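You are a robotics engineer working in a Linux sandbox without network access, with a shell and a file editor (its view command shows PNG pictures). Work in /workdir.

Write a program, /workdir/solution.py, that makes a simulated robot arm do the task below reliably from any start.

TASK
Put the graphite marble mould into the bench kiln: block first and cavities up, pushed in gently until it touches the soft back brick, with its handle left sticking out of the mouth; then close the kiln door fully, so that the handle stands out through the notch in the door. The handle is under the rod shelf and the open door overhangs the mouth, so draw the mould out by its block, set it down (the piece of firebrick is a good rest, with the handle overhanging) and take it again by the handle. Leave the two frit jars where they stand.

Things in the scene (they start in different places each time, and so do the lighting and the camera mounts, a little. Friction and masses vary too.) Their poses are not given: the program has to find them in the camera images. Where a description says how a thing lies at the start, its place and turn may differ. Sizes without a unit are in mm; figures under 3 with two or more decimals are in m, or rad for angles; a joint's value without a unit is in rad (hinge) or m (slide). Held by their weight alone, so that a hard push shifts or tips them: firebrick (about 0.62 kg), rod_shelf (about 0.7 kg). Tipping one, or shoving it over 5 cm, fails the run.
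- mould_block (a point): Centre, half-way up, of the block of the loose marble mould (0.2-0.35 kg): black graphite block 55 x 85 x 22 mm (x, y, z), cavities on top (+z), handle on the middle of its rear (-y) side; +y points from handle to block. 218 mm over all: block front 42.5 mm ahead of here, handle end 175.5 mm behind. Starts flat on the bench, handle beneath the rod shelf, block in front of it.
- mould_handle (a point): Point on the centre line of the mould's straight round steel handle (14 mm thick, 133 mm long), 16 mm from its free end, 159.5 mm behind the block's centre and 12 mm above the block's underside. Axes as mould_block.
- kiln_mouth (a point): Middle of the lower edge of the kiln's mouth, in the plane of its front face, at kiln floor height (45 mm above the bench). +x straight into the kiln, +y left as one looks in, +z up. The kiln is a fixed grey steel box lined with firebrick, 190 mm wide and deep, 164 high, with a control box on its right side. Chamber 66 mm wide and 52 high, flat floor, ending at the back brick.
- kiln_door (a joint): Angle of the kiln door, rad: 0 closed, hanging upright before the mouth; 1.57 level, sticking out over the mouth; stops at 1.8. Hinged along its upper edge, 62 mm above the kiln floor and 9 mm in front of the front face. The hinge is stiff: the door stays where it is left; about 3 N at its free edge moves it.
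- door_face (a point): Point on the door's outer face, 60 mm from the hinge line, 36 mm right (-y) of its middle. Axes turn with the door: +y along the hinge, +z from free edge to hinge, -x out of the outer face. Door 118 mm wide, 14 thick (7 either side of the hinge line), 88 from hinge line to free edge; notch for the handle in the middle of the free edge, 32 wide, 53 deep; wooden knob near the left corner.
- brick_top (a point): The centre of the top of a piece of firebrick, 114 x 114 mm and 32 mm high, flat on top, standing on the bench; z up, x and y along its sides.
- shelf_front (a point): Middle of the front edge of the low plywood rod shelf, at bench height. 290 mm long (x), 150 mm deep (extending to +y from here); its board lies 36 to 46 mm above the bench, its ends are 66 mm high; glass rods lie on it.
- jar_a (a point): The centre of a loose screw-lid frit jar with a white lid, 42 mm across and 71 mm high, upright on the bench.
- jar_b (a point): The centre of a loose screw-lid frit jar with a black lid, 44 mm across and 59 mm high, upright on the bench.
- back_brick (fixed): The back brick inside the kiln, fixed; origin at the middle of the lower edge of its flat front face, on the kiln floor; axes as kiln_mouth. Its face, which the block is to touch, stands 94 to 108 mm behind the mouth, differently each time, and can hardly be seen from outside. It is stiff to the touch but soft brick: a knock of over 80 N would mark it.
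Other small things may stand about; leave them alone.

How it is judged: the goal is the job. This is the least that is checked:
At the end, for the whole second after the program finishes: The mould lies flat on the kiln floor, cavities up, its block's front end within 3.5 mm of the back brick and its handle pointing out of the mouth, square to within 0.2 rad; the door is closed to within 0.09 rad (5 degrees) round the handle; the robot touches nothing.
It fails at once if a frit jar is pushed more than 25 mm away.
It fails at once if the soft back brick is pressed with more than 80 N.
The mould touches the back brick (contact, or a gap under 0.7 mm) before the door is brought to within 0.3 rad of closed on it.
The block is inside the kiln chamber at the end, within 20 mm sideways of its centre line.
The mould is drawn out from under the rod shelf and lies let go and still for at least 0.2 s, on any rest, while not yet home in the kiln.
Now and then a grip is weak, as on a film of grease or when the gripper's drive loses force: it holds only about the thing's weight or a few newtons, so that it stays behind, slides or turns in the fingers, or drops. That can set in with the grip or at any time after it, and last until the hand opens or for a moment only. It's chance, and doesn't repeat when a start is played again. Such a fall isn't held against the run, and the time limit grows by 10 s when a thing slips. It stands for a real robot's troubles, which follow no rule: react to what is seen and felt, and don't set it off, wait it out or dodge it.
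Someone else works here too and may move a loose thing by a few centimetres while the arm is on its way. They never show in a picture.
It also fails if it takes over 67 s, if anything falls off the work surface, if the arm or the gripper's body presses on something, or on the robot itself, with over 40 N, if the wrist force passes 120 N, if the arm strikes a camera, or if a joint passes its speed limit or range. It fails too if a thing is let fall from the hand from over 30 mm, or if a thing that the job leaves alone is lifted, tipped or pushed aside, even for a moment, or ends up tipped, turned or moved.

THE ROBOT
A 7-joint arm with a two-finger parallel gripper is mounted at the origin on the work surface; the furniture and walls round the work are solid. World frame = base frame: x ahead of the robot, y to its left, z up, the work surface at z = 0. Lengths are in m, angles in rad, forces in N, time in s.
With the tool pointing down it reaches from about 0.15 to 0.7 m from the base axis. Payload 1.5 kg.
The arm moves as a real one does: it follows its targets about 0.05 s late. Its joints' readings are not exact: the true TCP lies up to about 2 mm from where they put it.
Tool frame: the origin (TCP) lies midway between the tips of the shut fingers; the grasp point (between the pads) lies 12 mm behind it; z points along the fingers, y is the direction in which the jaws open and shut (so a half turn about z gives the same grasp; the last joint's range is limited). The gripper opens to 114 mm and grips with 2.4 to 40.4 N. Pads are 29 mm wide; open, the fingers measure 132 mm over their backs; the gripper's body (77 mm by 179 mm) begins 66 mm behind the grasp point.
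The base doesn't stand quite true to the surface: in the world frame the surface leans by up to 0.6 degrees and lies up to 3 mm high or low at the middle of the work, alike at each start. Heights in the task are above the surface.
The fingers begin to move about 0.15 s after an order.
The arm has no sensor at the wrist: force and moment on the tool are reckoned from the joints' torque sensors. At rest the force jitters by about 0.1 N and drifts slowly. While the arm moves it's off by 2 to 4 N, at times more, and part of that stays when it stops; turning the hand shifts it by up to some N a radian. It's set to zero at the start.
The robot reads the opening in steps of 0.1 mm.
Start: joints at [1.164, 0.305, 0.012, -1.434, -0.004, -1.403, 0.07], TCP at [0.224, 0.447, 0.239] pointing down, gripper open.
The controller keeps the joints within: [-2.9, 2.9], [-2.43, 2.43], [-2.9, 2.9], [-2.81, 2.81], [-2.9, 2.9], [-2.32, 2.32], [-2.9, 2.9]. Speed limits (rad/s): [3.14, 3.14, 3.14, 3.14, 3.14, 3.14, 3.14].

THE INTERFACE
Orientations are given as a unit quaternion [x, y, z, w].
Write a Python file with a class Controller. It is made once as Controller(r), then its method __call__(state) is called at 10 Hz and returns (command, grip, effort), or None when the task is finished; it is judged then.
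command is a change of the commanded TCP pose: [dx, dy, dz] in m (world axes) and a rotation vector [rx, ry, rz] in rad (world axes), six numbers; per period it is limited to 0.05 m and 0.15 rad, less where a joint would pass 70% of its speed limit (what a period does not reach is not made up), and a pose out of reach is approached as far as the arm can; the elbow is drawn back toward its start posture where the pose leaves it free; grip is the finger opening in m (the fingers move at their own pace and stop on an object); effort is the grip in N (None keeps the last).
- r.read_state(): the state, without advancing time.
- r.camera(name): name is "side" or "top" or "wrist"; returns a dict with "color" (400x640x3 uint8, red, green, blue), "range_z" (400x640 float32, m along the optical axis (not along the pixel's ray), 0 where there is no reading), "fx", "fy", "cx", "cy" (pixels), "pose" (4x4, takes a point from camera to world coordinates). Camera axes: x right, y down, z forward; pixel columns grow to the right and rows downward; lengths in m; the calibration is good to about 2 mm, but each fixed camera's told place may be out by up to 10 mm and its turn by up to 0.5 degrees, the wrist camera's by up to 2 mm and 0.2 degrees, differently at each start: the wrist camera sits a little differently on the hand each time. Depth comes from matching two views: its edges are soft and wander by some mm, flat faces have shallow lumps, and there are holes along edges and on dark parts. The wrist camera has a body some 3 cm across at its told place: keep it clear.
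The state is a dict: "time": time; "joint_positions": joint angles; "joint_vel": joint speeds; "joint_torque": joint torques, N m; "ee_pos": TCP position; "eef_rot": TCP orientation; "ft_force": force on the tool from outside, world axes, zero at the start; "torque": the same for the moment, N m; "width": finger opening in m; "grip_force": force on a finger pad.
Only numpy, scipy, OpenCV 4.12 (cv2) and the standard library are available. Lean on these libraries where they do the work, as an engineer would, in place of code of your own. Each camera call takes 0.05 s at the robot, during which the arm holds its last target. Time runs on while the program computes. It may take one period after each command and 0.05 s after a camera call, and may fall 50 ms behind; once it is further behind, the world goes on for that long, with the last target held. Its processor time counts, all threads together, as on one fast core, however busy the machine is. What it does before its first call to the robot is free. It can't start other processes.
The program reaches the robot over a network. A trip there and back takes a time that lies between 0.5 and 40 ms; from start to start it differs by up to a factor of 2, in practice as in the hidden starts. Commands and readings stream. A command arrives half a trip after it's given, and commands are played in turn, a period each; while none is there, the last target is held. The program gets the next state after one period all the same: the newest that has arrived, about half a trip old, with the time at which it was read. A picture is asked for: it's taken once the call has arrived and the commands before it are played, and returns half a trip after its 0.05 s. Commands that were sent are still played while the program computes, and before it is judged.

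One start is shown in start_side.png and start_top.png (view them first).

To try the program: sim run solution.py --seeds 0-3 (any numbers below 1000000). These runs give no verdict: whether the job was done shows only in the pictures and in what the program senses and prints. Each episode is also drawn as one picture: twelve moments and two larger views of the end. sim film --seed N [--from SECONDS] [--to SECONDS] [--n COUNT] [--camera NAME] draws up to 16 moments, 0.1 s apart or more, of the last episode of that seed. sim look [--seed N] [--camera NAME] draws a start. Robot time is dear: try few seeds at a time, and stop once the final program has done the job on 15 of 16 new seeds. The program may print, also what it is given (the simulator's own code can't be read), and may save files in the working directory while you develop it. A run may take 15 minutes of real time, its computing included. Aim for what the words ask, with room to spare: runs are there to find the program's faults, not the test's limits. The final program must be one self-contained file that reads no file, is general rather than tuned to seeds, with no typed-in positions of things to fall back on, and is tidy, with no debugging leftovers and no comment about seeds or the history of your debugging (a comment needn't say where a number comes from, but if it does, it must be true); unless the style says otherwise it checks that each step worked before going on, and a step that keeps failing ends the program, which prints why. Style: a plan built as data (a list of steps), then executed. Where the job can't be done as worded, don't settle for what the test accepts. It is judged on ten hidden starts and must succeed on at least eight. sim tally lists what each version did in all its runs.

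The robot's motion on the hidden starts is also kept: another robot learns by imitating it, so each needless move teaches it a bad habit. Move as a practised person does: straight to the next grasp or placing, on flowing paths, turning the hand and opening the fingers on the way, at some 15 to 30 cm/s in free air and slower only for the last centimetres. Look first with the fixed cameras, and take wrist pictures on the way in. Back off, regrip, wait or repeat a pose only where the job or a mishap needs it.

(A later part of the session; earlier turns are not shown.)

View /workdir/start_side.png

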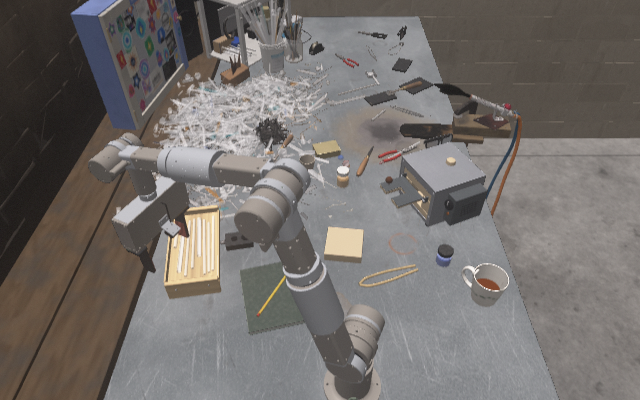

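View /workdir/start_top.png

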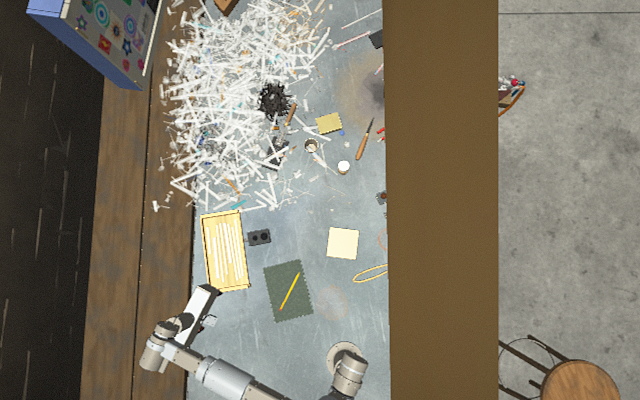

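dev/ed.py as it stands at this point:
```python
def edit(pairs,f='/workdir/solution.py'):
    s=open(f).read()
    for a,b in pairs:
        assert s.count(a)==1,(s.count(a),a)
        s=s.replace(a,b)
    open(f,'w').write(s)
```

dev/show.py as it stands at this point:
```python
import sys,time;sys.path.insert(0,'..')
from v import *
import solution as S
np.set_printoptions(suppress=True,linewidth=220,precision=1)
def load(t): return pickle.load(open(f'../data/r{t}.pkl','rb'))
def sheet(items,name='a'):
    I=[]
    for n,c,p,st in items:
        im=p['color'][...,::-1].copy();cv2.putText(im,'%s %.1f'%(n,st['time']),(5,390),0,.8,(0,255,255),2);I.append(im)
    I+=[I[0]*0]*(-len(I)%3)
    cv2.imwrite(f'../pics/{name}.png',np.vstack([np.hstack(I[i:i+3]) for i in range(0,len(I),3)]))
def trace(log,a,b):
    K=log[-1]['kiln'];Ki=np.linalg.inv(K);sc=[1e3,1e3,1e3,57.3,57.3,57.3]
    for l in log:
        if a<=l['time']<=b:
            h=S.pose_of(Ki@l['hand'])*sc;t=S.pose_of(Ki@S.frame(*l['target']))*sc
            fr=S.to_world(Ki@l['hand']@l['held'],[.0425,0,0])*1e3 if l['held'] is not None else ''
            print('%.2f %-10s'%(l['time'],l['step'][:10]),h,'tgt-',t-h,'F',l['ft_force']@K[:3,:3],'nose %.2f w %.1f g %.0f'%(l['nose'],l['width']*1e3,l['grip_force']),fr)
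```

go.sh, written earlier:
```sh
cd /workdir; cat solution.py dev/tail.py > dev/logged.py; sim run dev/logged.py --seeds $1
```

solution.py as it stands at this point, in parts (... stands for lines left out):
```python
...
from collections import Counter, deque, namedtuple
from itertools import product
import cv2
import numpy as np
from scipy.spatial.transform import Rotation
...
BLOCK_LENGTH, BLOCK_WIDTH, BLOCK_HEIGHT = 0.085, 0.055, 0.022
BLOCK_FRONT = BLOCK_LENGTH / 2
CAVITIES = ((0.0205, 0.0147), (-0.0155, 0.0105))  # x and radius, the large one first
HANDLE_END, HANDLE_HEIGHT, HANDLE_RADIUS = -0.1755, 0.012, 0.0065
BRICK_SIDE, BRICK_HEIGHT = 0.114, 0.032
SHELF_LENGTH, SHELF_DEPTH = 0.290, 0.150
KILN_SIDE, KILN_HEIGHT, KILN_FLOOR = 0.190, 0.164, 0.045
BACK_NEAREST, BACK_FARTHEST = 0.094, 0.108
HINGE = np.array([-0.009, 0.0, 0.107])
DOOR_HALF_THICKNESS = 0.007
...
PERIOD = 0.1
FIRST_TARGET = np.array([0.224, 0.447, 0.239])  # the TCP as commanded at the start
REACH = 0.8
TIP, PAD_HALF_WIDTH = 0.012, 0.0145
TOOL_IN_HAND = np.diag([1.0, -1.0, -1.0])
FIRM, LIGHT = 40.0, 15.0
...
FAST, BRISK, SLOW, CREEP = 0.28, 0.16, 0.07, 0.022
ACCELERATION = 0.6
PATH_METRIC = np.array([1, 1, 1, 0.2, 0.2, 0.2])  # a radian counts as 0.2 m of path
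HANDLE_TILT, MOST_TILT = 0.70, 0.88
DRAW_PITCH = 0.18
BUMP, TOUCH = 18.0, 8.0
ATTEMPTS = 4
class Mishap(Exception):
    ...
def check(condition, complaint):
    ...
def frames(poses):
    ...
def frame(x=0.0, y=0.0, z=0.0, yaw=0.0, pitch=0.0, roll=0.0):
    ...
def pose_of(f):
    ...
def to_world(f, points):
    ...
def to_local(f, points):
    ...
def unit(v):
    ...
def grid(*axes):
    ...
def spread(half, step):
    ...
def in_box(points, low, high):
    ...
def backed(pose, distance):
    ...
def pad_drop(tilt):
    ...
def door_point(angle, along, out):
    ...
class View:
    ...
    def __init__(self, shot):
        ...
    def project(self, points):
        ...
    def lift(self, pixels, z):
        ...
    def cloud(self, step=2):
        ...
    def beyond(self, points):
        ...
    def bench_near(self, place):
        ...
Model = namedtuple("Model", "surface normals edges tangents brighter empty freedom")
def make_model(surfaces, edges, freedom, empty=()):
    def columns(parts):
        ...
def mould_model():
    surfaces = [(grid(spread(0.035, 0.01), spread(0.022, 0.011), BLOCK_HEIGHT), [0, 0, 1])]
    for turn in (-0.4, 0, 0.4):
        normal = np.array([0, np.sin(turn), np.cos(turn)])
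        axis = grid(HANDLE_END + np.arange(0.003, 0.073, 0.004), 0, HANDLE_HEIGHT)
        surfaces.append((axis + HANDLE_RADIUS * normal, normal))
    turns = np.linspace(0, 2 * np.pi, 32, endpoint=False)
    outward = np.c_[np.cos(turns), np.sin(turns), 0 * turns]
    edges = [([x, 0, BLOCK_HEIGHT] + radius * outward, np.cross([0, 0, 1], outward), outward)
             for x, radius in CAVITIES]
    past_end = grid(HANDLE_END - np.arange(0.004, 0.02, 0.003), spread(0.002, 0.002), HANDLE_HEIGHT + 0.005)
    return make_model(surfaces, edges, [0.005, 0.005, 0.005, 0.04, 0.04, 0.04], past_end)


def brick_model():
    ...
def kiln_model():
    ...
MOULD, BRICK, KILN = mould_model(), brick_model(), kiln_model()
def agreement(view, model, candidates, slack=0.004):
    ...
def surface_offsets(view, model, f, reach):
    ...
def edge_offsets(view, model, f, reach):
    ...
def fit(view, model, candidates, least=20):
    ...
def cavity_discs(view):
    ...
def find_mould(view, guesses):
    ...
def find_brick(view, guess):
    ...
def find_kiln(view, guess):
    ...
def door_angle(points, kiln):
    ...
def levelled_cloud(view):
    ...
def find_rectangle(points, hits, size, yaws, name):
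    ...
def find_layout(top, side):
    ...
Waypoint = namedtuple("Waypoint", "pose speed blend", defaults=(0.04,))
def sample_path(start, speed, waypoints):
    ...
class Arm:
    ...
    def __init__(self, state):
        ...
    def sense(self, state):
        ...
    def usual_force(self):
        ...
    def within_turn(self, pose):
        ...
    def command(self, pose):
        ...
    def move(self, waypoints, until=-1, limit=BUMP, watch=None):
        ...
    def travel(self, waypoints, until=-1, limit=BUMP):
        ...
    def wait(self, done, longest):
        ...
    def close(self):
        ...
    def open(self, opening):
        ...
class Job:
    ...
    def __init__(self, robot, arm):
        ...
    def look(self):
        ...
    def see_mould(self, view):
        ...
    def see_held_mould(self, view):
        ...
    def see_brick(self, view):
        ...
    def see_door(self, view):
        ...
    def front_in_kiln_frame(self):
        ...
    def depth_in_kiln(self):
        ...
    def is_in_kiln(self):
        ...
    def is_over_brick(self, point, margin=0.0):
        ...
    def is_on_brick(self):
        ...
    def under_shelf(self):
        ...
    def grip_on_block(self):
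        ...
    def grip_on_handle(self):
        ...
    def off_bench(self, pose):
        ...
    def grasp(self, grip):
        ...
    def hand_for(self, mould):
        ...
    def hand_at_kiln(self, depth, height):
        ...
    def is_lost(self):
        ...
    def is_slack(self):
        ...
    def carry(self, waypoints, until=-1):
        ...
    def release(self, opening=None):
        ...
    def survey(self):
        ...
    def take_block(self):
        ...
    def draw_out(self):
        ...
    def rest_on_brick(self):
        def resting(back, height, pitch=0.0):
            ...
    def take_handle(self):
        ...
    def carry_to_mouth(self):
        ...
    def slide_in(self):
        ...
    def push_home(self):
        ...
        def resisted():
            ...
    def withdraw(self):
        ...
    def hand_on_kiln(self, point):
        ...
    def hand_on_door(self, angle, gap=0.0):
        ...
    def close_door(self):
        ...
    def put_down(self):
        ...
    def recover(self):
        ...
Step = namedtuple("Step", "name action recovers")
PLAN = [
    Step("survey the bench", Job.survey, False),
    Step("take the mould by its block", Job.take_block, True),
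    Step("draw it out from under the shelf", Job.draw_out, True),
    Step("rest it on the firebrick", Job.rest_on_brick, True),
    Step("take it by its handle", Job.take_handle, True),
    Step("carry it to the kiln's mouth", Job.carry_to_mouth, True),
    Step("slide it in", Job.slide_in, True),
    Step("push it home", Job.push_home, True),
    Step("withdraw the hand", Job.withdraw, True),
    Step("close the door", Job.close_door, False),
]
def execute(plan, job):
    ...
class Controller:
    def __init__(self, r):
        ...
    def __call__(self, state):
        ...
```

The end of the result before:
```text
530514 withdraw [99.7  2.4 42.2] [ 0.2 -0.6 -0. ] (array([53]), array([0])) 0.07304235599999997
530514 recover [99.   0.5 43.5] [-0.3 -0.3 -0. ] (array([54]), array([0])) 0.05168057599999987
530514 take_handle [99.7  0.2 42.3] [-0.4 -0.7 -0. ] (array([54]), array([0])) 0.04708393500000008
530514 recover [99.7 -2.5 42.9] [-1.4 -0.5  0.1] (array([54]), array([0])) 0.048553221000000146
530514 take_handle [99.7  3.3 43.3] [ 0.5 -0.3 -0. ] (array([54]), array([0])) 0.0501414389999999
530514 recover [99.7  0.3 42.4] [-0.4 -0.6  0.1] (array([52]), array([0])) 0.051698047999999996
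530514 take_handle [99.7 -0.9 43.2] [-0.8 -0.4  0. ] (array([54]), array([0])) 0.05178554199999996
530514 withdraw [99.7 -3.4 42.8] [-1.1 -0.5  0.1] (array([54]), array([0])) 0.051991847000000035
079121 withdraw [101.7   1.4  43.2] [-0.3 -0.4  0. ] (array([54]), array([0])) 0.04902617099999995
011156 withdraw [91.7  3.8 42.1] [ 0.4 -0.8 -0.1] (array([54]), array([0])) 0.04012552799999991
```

```bash
cd /workdir/dev; python3 - <<'E'
from ed import edit
edit([("np.arange(0.003, 0.073, 0.004)","np.arange(0, 0.07, 0.004)"),("np.arange(0.004, 0.02, 0.003), spread","np.arange(0.007, 0.023, 0.003), spread")])
E
sh go.sh 20-27
```

```text
seed 20: ran (20.55 s, 0.18 s of it while the program computed)
  peaks (forces smoothed over 0.04 s; joint_speed as a share of its limit): {'wrist_N': 12.9, 'joint_speed': 0.56}
  printed:
    436189
      0.0 survey          front [-442.4   22.2    0. ] ypr [-12.1  -0.    0. ] door 1.498
      4.5 take_block      front [-450.3   19.4    0.9] ypr [-18.6  -0.1   0.4] door 1.498
      5.6 draw_out        front [-327.7  -22.6   51.5] ypr [-18.5  10.4   0.1] door 1.498
      7.5 rest_on_brick   front [-157.1 -102.5   33.4] ypr [-0.1  0.   0.2] door 1.498
     10.1 take_handle     front [-155.1 -102.2   34. ] ypr [0.  0.4 0.3] door 1.498
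     11.7 carry_to_mouth  front [-39.9   9.8  54. ] ypr [-1.2 -0.2 -0.2] door 1.498
     12.6 slide_in        front [13.2 -0.7 56.5] ypr [-0.2 -0.1  0.4] door 1.498
     15.3 push_home       front [101.4   1.4  42.6] ypr [ 0.2 -0.3  0.6] door 1.498
     15.8 withdraw        front [101.4  -0.3  42.9] ypr [-0.6 -0.7  0.7] door 1.524
     19.2 close_door      front [101.4  -0.3  42.9] ypr [-0.6 -0.7  0.7] door 0.005
seed 21: ran (21.61 s, 0.09 s of it while the program computed)
  peaks (forces smoothed over 0.04 s; joint_speed as a share of its limit): {'wrist_N': 10.75, 'joint_speed': 0.45}
  printed:
    766968
      0.0 survey          front [-395.2   49.5    0. ] ypr [-3.5 -0.   0. ] door 1.535
      4.6 take_block      front [-383.8   35.3    1.4] ypr [ 2.6 -0.3  0.2] door 1.535
      5.6 draw_out        front [-268.9   39.8   53.7] ypr [ 2.6 10.6 -0.1] door 1.535
      7.8 rest_on_brick   front [-146.7 -194.7   35.7] ypr [ 0.1 -0.   0.3] door 1.535
     10.4 take_handle     front [-144.8 -197.1   34.7] ypr [-0.2  0.2 -0.1] door 1.535
     12.3 carry_to_mouth  front [-53.3   3.5  49.4] ypr [1.3 0.  0.5] door 1.535
     13.5 slide_in        front [19.5  1.6 55.5] ypr [ 0.4 -0.2  0.4] door 1.535
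     16.4 push_home       front [104.5   2.   43. ] ypr [ 0.3 -0.4  0.7] door 1.535
     16.9 withdraw        front [102.5  -0.3  42.3] ypr [-0.5 -0.6  0.8] door 1.544
     20.2 close_door      front [102.5  -0.3  42.3] ypr [-0.5 -0.6  0.8] door 0.014
seed 22: ran (20.72 s, 0.18 s of it while the program computed)
  peaks (forces smoothed over 0.04 s; joint_speed as a share of its limit): {'wrist_N': 12.72, 'joint_speed': 0.54}
  printed:
    769362
      0.0 survey          front [-481.   32.    0.] ypr [-14.9  -0.    0. ] door 1.619
      4.4 take_block      front [-483.5   29.3    0.5] ypr [-14.7   0.2  -0.3] door 1.619
      5.5 draw_out        front [-357.6   -4.4   50.8] ypr [-14.6   9.9   0.2] door 1.619
      7.4 rest_on_brick   front [-183.   -92.6   34. ] ypr [0.1 0.  0.2] door 1.619
     10.0 take_handle     front [-180.4  -92.5   33.5] ypr [-0.   0.3  0.4] door 1.619
     11.6 carry_to_mouth  front [-50.7  -0.7  55. ] ypr [-1.  -0.1  0.2] door 1.619
     12.6 slide_in        front [13.   1.3 56.8] ypr [ 0.2 -0.  -0. ] door 1.619
     15.3 push_home       front [101.4   1.7  43. ] ypr [-0.  -0.3  0.4] door 1.619
     15.8 withdraw        front [101.3  -0.9  41.4] ypr [-0.9 -0.8  0.4] door 1.628
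     19.4 close_door      front [101.3  -0.9  41.4] ypr [-0.9 -0.8  0.4] door 0.018
seed 23: ran (21.19 s, 0.06 s of it while the program computed)
  peaks (forces smoothed over 0.04 s; joint_speed as a share of its limit): {'wrist_N': 12.12, 'joint_speed': 0.42}
  printed:
    169680
      0.0 survey          front [-401.8 -175.7    0. ] ypr [-9.8 -0.   0. ] door 1.604
      4.4 take_block      front [-404.9 -181.4    1.1] ypr [-9.6 -0.6  0.1] door 1.604
      5.5 draw_out        front [-275.8 -204.6   52.8] ypr [-9.6 10.1  0.3] door 1.604
      7.1 rest_on_brick   front [-165.9 -176.6   34.4] ypr [ 0.  -0.1 -0. ] door 1.604
      9.7 take_handle     front [-164.6 -175.6   34.1] ypr [-0.   0.2  0.2] door 1.604
     11.5 carry_to_mouth  front [-51.    3.8  49.7] ypr [-2.3  0.1  0.2] door 1.604
     12.7 slide_in        front [20.4  0.5 55.6] ypr [ 0.1 -0.2  0.7] door 1.604
     15.6 push_home       front [104.5   3.3  43.1] ypr [ 0.6 -0.4  1.1] door 1.604
     16.1 withdraw        front [102.5   2.1  42.4] ypr [ 0.2 -0.8  1.1] door 1.692
     19.8 close_door      front [102.5   2.1  42.4] ypr [ 0.2 -0.8  1.1] door 0.019
seed 24: ran (21.22 s, 0.17 s of it while the program computed)
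  peaks (forces smoothed over 0.04 s; joint_speed as a share of its limit): {'wrist_N': 12.56, 'joint_speed': 0.54}
  printed:
    566133
      0.0 survey          front [-413.7   40.4    0. ] ypr [-20.7  -0.    0. ] door 1.574
      4.7 take_block      front [-4.009e+02  3.620e+01  1.000e-01] ypr [-24.9  -0.4   0.3] door 1.574
      5.7 draw_out        front [-299.6   -8.7   52. ] ypr [-24.8  10.7   0.5] door 1.574
      7.7 rest_on_brick   front [-185.  -134.9   34.2] ypr [0.2 0.1 0.3] door 1.574
     10.4 take_handle     front [-181.6 -137.2   34.7] ypr [-0.1  0.3  0.2] door 1.574
     12.1 carry_to_mouth  front [-49.7   5.5  52.7] ypr [-0.7 -0.2  0.2] door 1.574
     13.2 slide_in        front [12.7  1.8 56.8] ypr [ 0.5 -0.   0.2] door 1.574
     15.9 push_home       front [102.6   1.6  43.4] ypr [ 0.1 -0.2  0.5] door 1.574
     16.4 withdraw        front [102.6   2.6  42.3] ypr [ 0.2 -0.6  0.5] door 1.605
     19.8 close_door      front [102.6   2.6  42.3] ypr [ 0.2 -0.6  0.5] door 0.023
seed 25: ran (22.64 s, 0.21 s of it while the program computed)
  peaks (forces smoothed over 0.04 s; joint_speed as a share of its limit): {'wrist_N': 34.87, 'joint_speed': 0.44}
  printed:
    Could not carry it to the kiln's mouth: the mould struck something.
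    Could not take the mould by its block: the hand ran into something.
    Could not take the mould by its block: the hand ran into something.
    Could not take the mould by its block: the hand ran into something.
    Could not take the mould by its block: the hand ran into something.
    Stopped: could not take the mould by its block in 4 tries.
    945826
      0.0 survey          front [-432.5  -55.9    0. ] ypr [-8.1 -0.   0. ] door 1.556
      4.5 take_block      front [-430.1  -44.7    1.2] ypr [-9.3  0.1  0.2] door 1.556
      5.5 draw_out        front [-301.4  -64.3   51.8] ypr [-9.2 10.2  0.7] door 1.556
      7.1 rest_on_brick   front [-215.6  -97.4   34.9] ypr [ 0.2 -0.1  0.3] door 1.556
      9.7 take_handle     front [-212.3  -98.8   34.1] ypr [-0.1  0.3  0.4] door 1.556
     10.8 carry_to_mouth  front [-120.7  -31.8   64. ] ypr [-0.3  0.6  0.6] door 1.556
     12.8 recover         front [-133.1  -19.9    2.1] ypr [0.4 0.2 0.1] door 1.556
     15.0 take_block      front [-134.7  -20.     1.4] ypr [0.3 0.1 0.4] door 1.556
     15.9 recover         front [-134.5  -19.8    1.7] ypr [0.6 0.2 0.5] door 1.556
     17.1 take_block      front [-134.6  -20.     1.6] ypr [0.4 0.1 0.1] door 1.556
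     18.0 recover         front [-134.6  -20.     1.4] ypr [0.4 0.3 0.2] door 1.556
     19.2 take_block      front [-134.8  -20.1    1.3] ypr [ 0.4 -0.2 -0.2] door 1.556
     20.1 recover         front [-134.6  -20.1    1.6] ypr [0.3 0.3 0.2] door 1.556
     21.3 take_block      front [-134.8  -20.1    1.4] ypr [ 0.4 -0.2 -0.2] door 1.556
seed 26: ran (20.69 s, 0.07 s of it while the program computed)
  peaks (forces smoothed over 0.04 s; joint_speed as a share of its limit): {'wrist_N': 14.33, 'joint_speed': 0.5}
  printed:
    284753
      0.0 survey          front [-421.   103.6    0. ] ypr [-22.4  -0.    0. ] door 1.552
      4.4 take_block      front [-408.5  104.4    2.7] ypr [-24.5   1.3   0.4] door 1.552
      5.5 draw_out        front [-297.3   53.4   52.7] ypr [-24.2   9.1   0.1] door 1.552
      7.3 rest_on_brick   front [-227.9  -60.6   37.2] ypr [-0.2  0.   0.5] door 1.552
      9.9 take_handle     front [-227.2  -63.4   33.6] ypr [-0.   0.2  0. ] door 1.552
     11.5 carry_to_mouth  front [-46.6  -1.6  55.3] ypr [ 1.9 -0.   0.2] door 1.552
     12.6 slide_in        front [14.3  0.7 55.4] ypr [-0.2 -0.1 -0.3] door 1.552
     15.5 push_home       front [104.9   0.3  42.5] ypr [-0.3 -0.3  0.1] door 1.552
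     16.0 withdraw        front [105.    0.9  42.7] ypr [-0.1 -0.5  0. ] door 1.556
     19.3 close_door      front [105.    0.9  42.7] ypr [-0.1 -0.5  0. ] door 0.038
seed 27: ran (20.94 s, 0.13 s of it while the program computed)
  peaks (forces smoothed over 0.04 s; joint_speed as a share of its limit): {'wrist_N': 10.79, 'joint_speed': 0.5}
  printed:
    612952
      0.0 survey          front [-443.6  -64.2    0. ] ypr [-16.7  -0.    0. ] door 1.479
      4.4 take_block      front [-4.467e+02 -7.430e+01 -3.000e-01] ypr [-19.4  -0.1   0.2] door 1.479
      5.5 draw_out        front [-323.9 -120.2   51. ] ypr [-19.3  10.1  -0.3] door 1.479
      7.4 rest_on_brick   front [-171.1 -138.2   33.4] ypr [ 0.1 -0.   0.1] door 1.479
      9.9 take_handle     front [-167.8 -138.    33.6] ypr [-0.4  0.3  0. ] door 1.479
     11.7 carry_to_mouth  front [-51.2   8.8  51.5] ypr [-0.4 -0.1 -0.2] door 1.479
     12.8 slide_in        front [12.8  0.1 56.3] ypr [-0.2 -0.   0.6] door 1.479
     15.8 push_home       front [108.6   2.   43. ] ypr [ 0.2 -0.2  0.9] door 1.479
     16.3 withdraw        front [106.6   0.3  42.9] ypr [-0.3 -0.5  1. ] door 1.496
     19.6 close_door      front [106.6   0.3  42.9] ypr [-0.3 -0.5  1. ] door 0.010
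seed 20 drawn, picture: /workdir/pics/film_21_20.png
seed 21 drawn, picture: /workdir/pics/film_21_21.png
seed 22 drawn, picture: /workdir/pics/film_21_22.png
seed 23 drawn, picture: /workdir/pics/film_21_23.png
seed 24 drawn, picture: /workdir/pics/film_21_24.png
seed 25 drawn, picture: /workdir/pics/film_21_25.png
seed 26 drawn, picture: /workdir/pics/film_21_26.png
seed 27 drawn, picture: /workdir/pics/film_21_27.png
8 run
```

```bash
cd /workdir/dev; python3 - <<'E'
from show import *
l,p=load('945826');trace(l,9.6,15.2)
print(S.pose_of(np.linalg.inv(l[-1]['kiln'])@l[-1]['brick'])*1e3, S.pose_of(l[-1]['kiln'])*1e3)
sheet([q for q in p if q[1]!='side'][:1]+[q for q in p if q[1]=='wrist'][5:13])
E
```

View /workdir/pics/a.png

View /workdir/pics/film_21_25.png

```text
9.65 carry_to_m [-410.   -97.6   44.6   -0.5   40.2    0.2] tgt- [-1.4 -0.3  3.1  0.4  0.1 -0.2] F [-0.1 -1.6  1.6] nose 0.00 w 13.4 g 40 [-212.3  -98.8   34.1]
9.75 carry_to_m [-410.   -97.8   44.6   -0.4   40.3    0.1] tgt- [-1.3 -0.1  9.4  0.3  0.6 -0.1] F [-0.3 -0.8  0.6] nose 0.00 w 13.4 g 40 [-212.4  -98.8   34.3]
9.85 carry_to_m [-409.8  -99.5   46.     0.7   40.6   -0.8] tgt- [-1.3  1.8 14.5 -0.7  0.7  0.8] F [-0.9 -1.  -2.3] nose 0.00 w 13.3 g 40 [-212.1  -99.1   36.8]
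9.95 carry_to_m [-410.3 -100.    52.    -0.2   41.2   -0.3] tgt- [ 2.1  4.4 13.9  0.1  0.5  0.3] F [-1.7 -0.8 -0.8] nose 0.00 w 13.4 g 40 [-212.5 -101.2   44.8]
10.05 carry_to_m [-411.5  -98.3   58.9    0.1   41.5   -0.2] tgt- [11.4  9.   7.1 -0.1  0.1  0.2] F [-1.9 -0.9 -0.3] nose 0.00 w 13.3 g 40 [-213.9  -98.    50.3]
10.22 carry_to_m [-410.9  -95.6   63.4    0.9   41.4   -0.5] tgt- [23.4 15.7  2.9 -0.9  0.1  0.5] F [-1.8 -2.8 -1.8] nose 0.00 w 13.3 g 40 [-213.3  -93.3   54.6]
10.32 carry_to_m [-399.   -87.3   65.1    0.2   41.6    0. ] tgt- [27.3 19.3  1.5 -0.1 -0.2 -0. ] F [-2.6 -1.9 -1.4] nose 0.00 w 13.4 g 40 [-201.4  -86.3   56.8]
10.43 carry_to_m [-383.2  -75.8   66.9    0.4   41.4   -0.1] tgt- [27.4 19.8  0.1 -0.3 -0.1  0.1] F [-2.8 -1.4 -0.7] nose 0.00 w 13.3 g 40 [-185.6  -74.3   57.9]
10.53 carry_to_m [-365.9  -63.2   69.     0.1   41.2    0.1] tgt- [26.  19.1 -1.7  0.  -0.1 -0.1] F [-0.6 -1.6 -0.4] nose 0.00 w 13.3 g 40 [-168.4  -62.1   59.4]
10.62 carry_to_m [-348.7  -50.9   69.9    0.    41.     0.1] tgt- [24.6 18.9 -2.3  0.2 -0.  -0.1] F [-1.7 -0.9 -2.1] nose 0.00 w 13.3 g 40 [-151.2  -50.1   59.7]
10.72 carry_to_m [-330.1  -38.9   72.    -0.2   41.2    0.2] tgt- [ 0.  0.  0.  0.  0. -0.] F [ 0.8 -1.6  1.4] nose 0.00 w 13.6 g 18 [-132.6  -38.7   62.6]
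10.82 recover    [-318.3  -31.8   73.4   -0.5   41.3    0.4] tgt- [-12.1  -7.2  -4.    0.3  -0.1  -0.2] F [ 1.8  2.4 -0. ] nose 0.00 w 13.3 g 40 [-126.7  -30.7   23.5]
10.99 recover    [-330.8  -37.    72.7   -0.    41.2    0.4] tgt- [-0.1 -1.9 -9.5 -0.2 -0.2 -0.2] F [-2.  -0.8  1.4] nose 0.00 w 13.3 g 40 [-139.3  -34.7   22.6]
11.09 recover    [-329.9  -37.    70.7   -0.4   41.2    0.6] tgt- [ -1.8  -1.9 -14.    0.2  -0.3  -0.4] F [-0.8 -0.8  2.2] nose 0.00 w 13.3 g 40 [-138.3  -35.2   20.7]
11.19 recover    [-329.7  -37.1   65.4   -0.2   41.4    0.5] tgt- [ -2.6  -1.8 -15.1  -0.   -0.7  -0.3] F [-2.9 -0.2  6.5] nose 0.00 w 13.3 g 40 [-138.   -35.    15.9]
11.29 recover    [-331.4  -37.2   57.6    0.    41.2    0.4] tgt- [ -1.5  -1.7 -13.9  -0.2  -0.6  -0.3] F [-0.4  0.2  4.3] nose 0.00 w 13.3 g 40 [-139.9  -34.8    7.4]
11.39 recover    [-332.3  -36.5   50.2   -0.    41.     0.5] tgt- [ -1.2  -2.4 -12.9  -0.2  -0.5  -0.4] F [-1.9  0.4  6.4] nose 0.00 w 13.3 g 40 [-141.   -33.9   -0.6]
11.49 recover    [-333.1  -36.1   43.8    0.1   40.9    0.5] tgt- [ 0.  0.  0. -0.  0.  0.] F [-2.3  1.2  7.1] nose 0.00 w 13.3 g 40 [-141.9  -33.2   -7.3]
11.59 recover    [-333.2  -35.9   41.4    0.1   41.     0.5] tgt- [ 0.1 -0.2  2.5  0.  -0.  -0. ] F [-1.6  0.6  7.6] nose 0.00 w 13.4 g 40 
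11.69 recover    [-332.8  -35.7   41.7    0.3   41.1    0.4] tgt- [-0.3 -0.3  2.1 -0.2 -0.2  0.1] F [-0.   1.5  5.4] nose 0.00 w 13.3 g 40 
11.79 recover    [-333.3  -36.2   40.8   -0.1   40.9    0.5] tgt- [ 0.2  0.1  3.   0.2  0.  -0.1] F [1.3 2.9 4.5] nose 0.00 w 14.7 g 0 
11.89 recover    [-333.4  -38.    39.6   -0.7   40.6    0.5] tgt- [-2.   1.9  6.8  0.7  0.3 -0.1] F [-0.7 -0.7  1.3] nose 0.00 w 23.8 g 0 
11.99 recover    [-331.6  -38.7   40.4   -0.4   40.9    0.2] tgt- [-8.3  2.5 11.2  0.5  0.   0.3] F [ 0.2 -2.1  1.7] nose 0.00 w 34.8 g 0 
12.09 recover    [-333.9  -38.6   44.6   -0.4   41.     0.2] tgt- [-14.2   2.3  16.6   0.4  -0.1   0.3] F [-0.6  0.  -1. ] nose 0.00 w 45.9 g 0 
12.19 recover    [-339.7  -37.5   53.    -0.3   41.1    0.3] tgt- [-18.1   1.1  19.3   0.4  -0.2   0.1] F [-0.6 -0.1 -0.1] nose 0.00 w 49.5 g 0 
12.29 recover    [-350.1  -36.8   63.9   -0.3   41.     0.5] tgt- [-17.3   0.3  19.5   0.3  -0.1  -0. ] F [-0.  -2.1  0.8] nose 0.00 w 50.0 g 0 
12.39 recover    [-360.7  -36.7   75.4   -0.2   40.9    0.6] tgt- [-16.4   0.1  19.2   0.3  -0.   -0.1] F [-0.3 -1.6  2.1] nose 0.00 w 50.0 g 0 
12.49 recover    [-370.6  -36.9   86.6   -0.2   40.9    0.6] tgt- [-14.8   0.1  17.5   0.3  -0.   -0.1] F [ 0.2 -1.2  1.4] nose 0.00 w 50.0 g 0 
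12.59 recover    [-380.1  -37.    97.3   -0.2   40.9    0.6] tgt- [-9.8  0.1 12.   0.3 -0.  -0.1] F [ 0.4 -1.   0.7] nose 0.00 w 50.0 g 0 
12.69 recover    [-388.5  -37.   105.6   -0.    40.9    0.6] tgt- [-3.6  0.2  6.3  0.1 -0.  -0.2] F [-0.7 -0.6  2.2] nose 0.00 w 50.0 g 0 
12.79 take_block [-393.3  -37.3  109.4    0.2   40.9    0.6] tgt- [ 5.7  0.8  2.8 -0.1 -0.8 -0.1] F [-0.3  1.1  2.1] nose 0.00 w 50.0 g 0 
12.96 take_block [-393.8  -37.   111.     0.1   40.4    0.5] tgt- [11.1  0.9  1.7 -0.1 -1.4 -0.1] F [-1.5 -0.8 -0. ] nose 0.00 w 50.0 g 0 
13.06 take_block [-388.3  -35.5  112.8   -0.    39.6    0.7] tgt- [17.2  0.3  0.9  0.1 -2.9 -0.3] F [-0.2 -1.8  1.6] nose 0.00 w 51.3 g 0 
13.16 take_block [-381.9  -35.4  111.9    0.1   37.9    0.6] tgt- [26.7  1.6  3.2  0.  -4.4 -0.2] F [-3.6 -1.1  0.7] nose 0.00 w 60.5 g 0 
13.26 take_block [-367.5  -34.2  113.7    0.1   35.3    0.5] tgt- [32.8  1.9  3.2  0.  -6.1 -0.1] F [-3.1 -1.   1.1] nose 0.00 w 71.5 g 0 
13.36 take_block [-349.7  -32.7  115.4    0.2   31.8    0.4] tgt- [37.1  2.3  3.4  0.  -6.9 -0.1] F [-3.  -1.2  0.2] nose 0.00 w 82.0 g 0 
13.46 take_block [-327.3  -30.9  118.1    0.3   27.6    0.3] tgt- [36.8  2.3  2.7 -0.1 -7.3 -0. ] F [-2.8 -0.8  0.4] nose 0.00 w 84.7 g 0 
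13.56 take_block [-304.1  -29.3  120.6    0.2   23.2    0.3] tgt- [35.7  2.4  2.1  0.  -7.3 -0. ] F [-1.5 -1.1  2.3] nose 0.00 w 85.0 g 0 
13.66 take_block [-281.3  -27.7  122.7    0.3   18.8    0.2] tgt- [34.9  2.6  1.9  0.  -7.4  0. ] F [-1.8 -0.3  1.4] nose 0.00 w 85.0 g 0 
13.76 take_block [-258.8  -26.7  124.2    0.3   14.4    0.1] tgt- [31.8  3.2  2.1  0.1 -6.9  0.1] F [-1.2 -0.5  0.5] nose 0.00 w 85.0 g 0 
13.86 take_block [-235.9  -27.6  124.7    0.2   10.1   -0.3] tgt- [24.   5.3  1.4  0.2 -5.7  0.4] F [-1.3 -1.3  1.2] nose 0.00 w 85.0 g 0 
13.96 take_block [-214.7  -26.1  126.    -0.2    6.7   -0.1] tgt- [13.1  4.7 -4.9  0.5 -4.4  0.3] F [ 0.2 -0.2  1. ] nose 0.00 w 85.0 g 0 
14.06 take_block [-202.   -24.7  126.2   -0.1    4.     0.1] tgt- [  7.1   3.8 -14.    0.5  -3.    0. ] F [-0.4 -0.7  1.8] nose 0.00 w 85.0 g 0 
14.16 take_block [-193.1  -24.   121.5   -0.1    2.2    0.2] tgt- [ -0.8   3.3 -24.    0.5  -1.5  -0.2] F [-0.6 -0.5  1.1] nose 0.00 w 85.0 g 0 
14.33 take_block [-190.7  -21.9  111.6   -0.     1.     0.2] tgt- [ -2.3   1.5 -29.1   0.5  -0.7  -0.4] F [-1.3 -1.1  4.2] nose 0.00 w 85.0 g 0 
14.43 take_block [-195.5  -18.3   95.     0.5    0.5    0.3] tgt- [  3.   -2.  -25.4  -0.1  -0.4  -0.6] F [-0.8 -1.3  2.1] nose 0.00 w 85.0 g 0 
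14.53 take_block [-194.5  -20.6   78.5    0.6    0.3   -0.3] tgt- [  2.1   0.2 -21.7  -0.2  -0.1   0.3] F [-1.4 -0.6  2.1] nose 0.00 w 85.0 g 0 
14.70 take_block [-190.7  -19.5   65.3    0.2    0.2   -0. ] tgt- [ -1.7  -1.  -22.    0.1  -0.1   0.3] F [-2.6 -0.1  2.7] nose 0.00 w 85.0 g 0 
14.80 take_block [-192.3  -19.1   52.     0.3    0.2    0.3] tgt- [ -0.   -1.3 -18.5   0.1  -0.1   0.1] F [-0.7 -1.1  1.7] nose 0.00 w 85.0 g 0 
14.90 take_block [-192.8  -19.7   45.2    0.1    0.3    0.2] tgt- [0. 0. 0. 0. 0. 0.] F [-4.8 -1.7 33.3] nose 0.00 w 85.0 g 16 
15.00 recover    [-192.6  -19.7   45.4   -0.2    0.3    0.3] tgt- [-0.3 -0.   3.2  0.3  0.  -0.1] F [-3.1 -5.1 22.1] nose 0.00 w 85.1 g 10 
15.10 recover    [-192.9  -19.7   45.6    0.2    0.3    0.2] tgt- [ 0.  -0.1  9.9 -0.  -0.   0. ] F [-0.7  0.5  5.2] nose 0.00 w 85.0 g 2 
15.20 recover    [-193.1  -21.8   46.3   -0.     0.2   -0.2] tgt- [ 0.2  2.  21.8  0.2  0.1  0.4] F [-2.1 -2.  -0.4] nose 0.00 w 85.0 g 0 
[-254.2  -95.8   33.9 2836.5   -0.     0. ] [  621.8  -141.1     0.  -1330.8    -0.      0. ]
```

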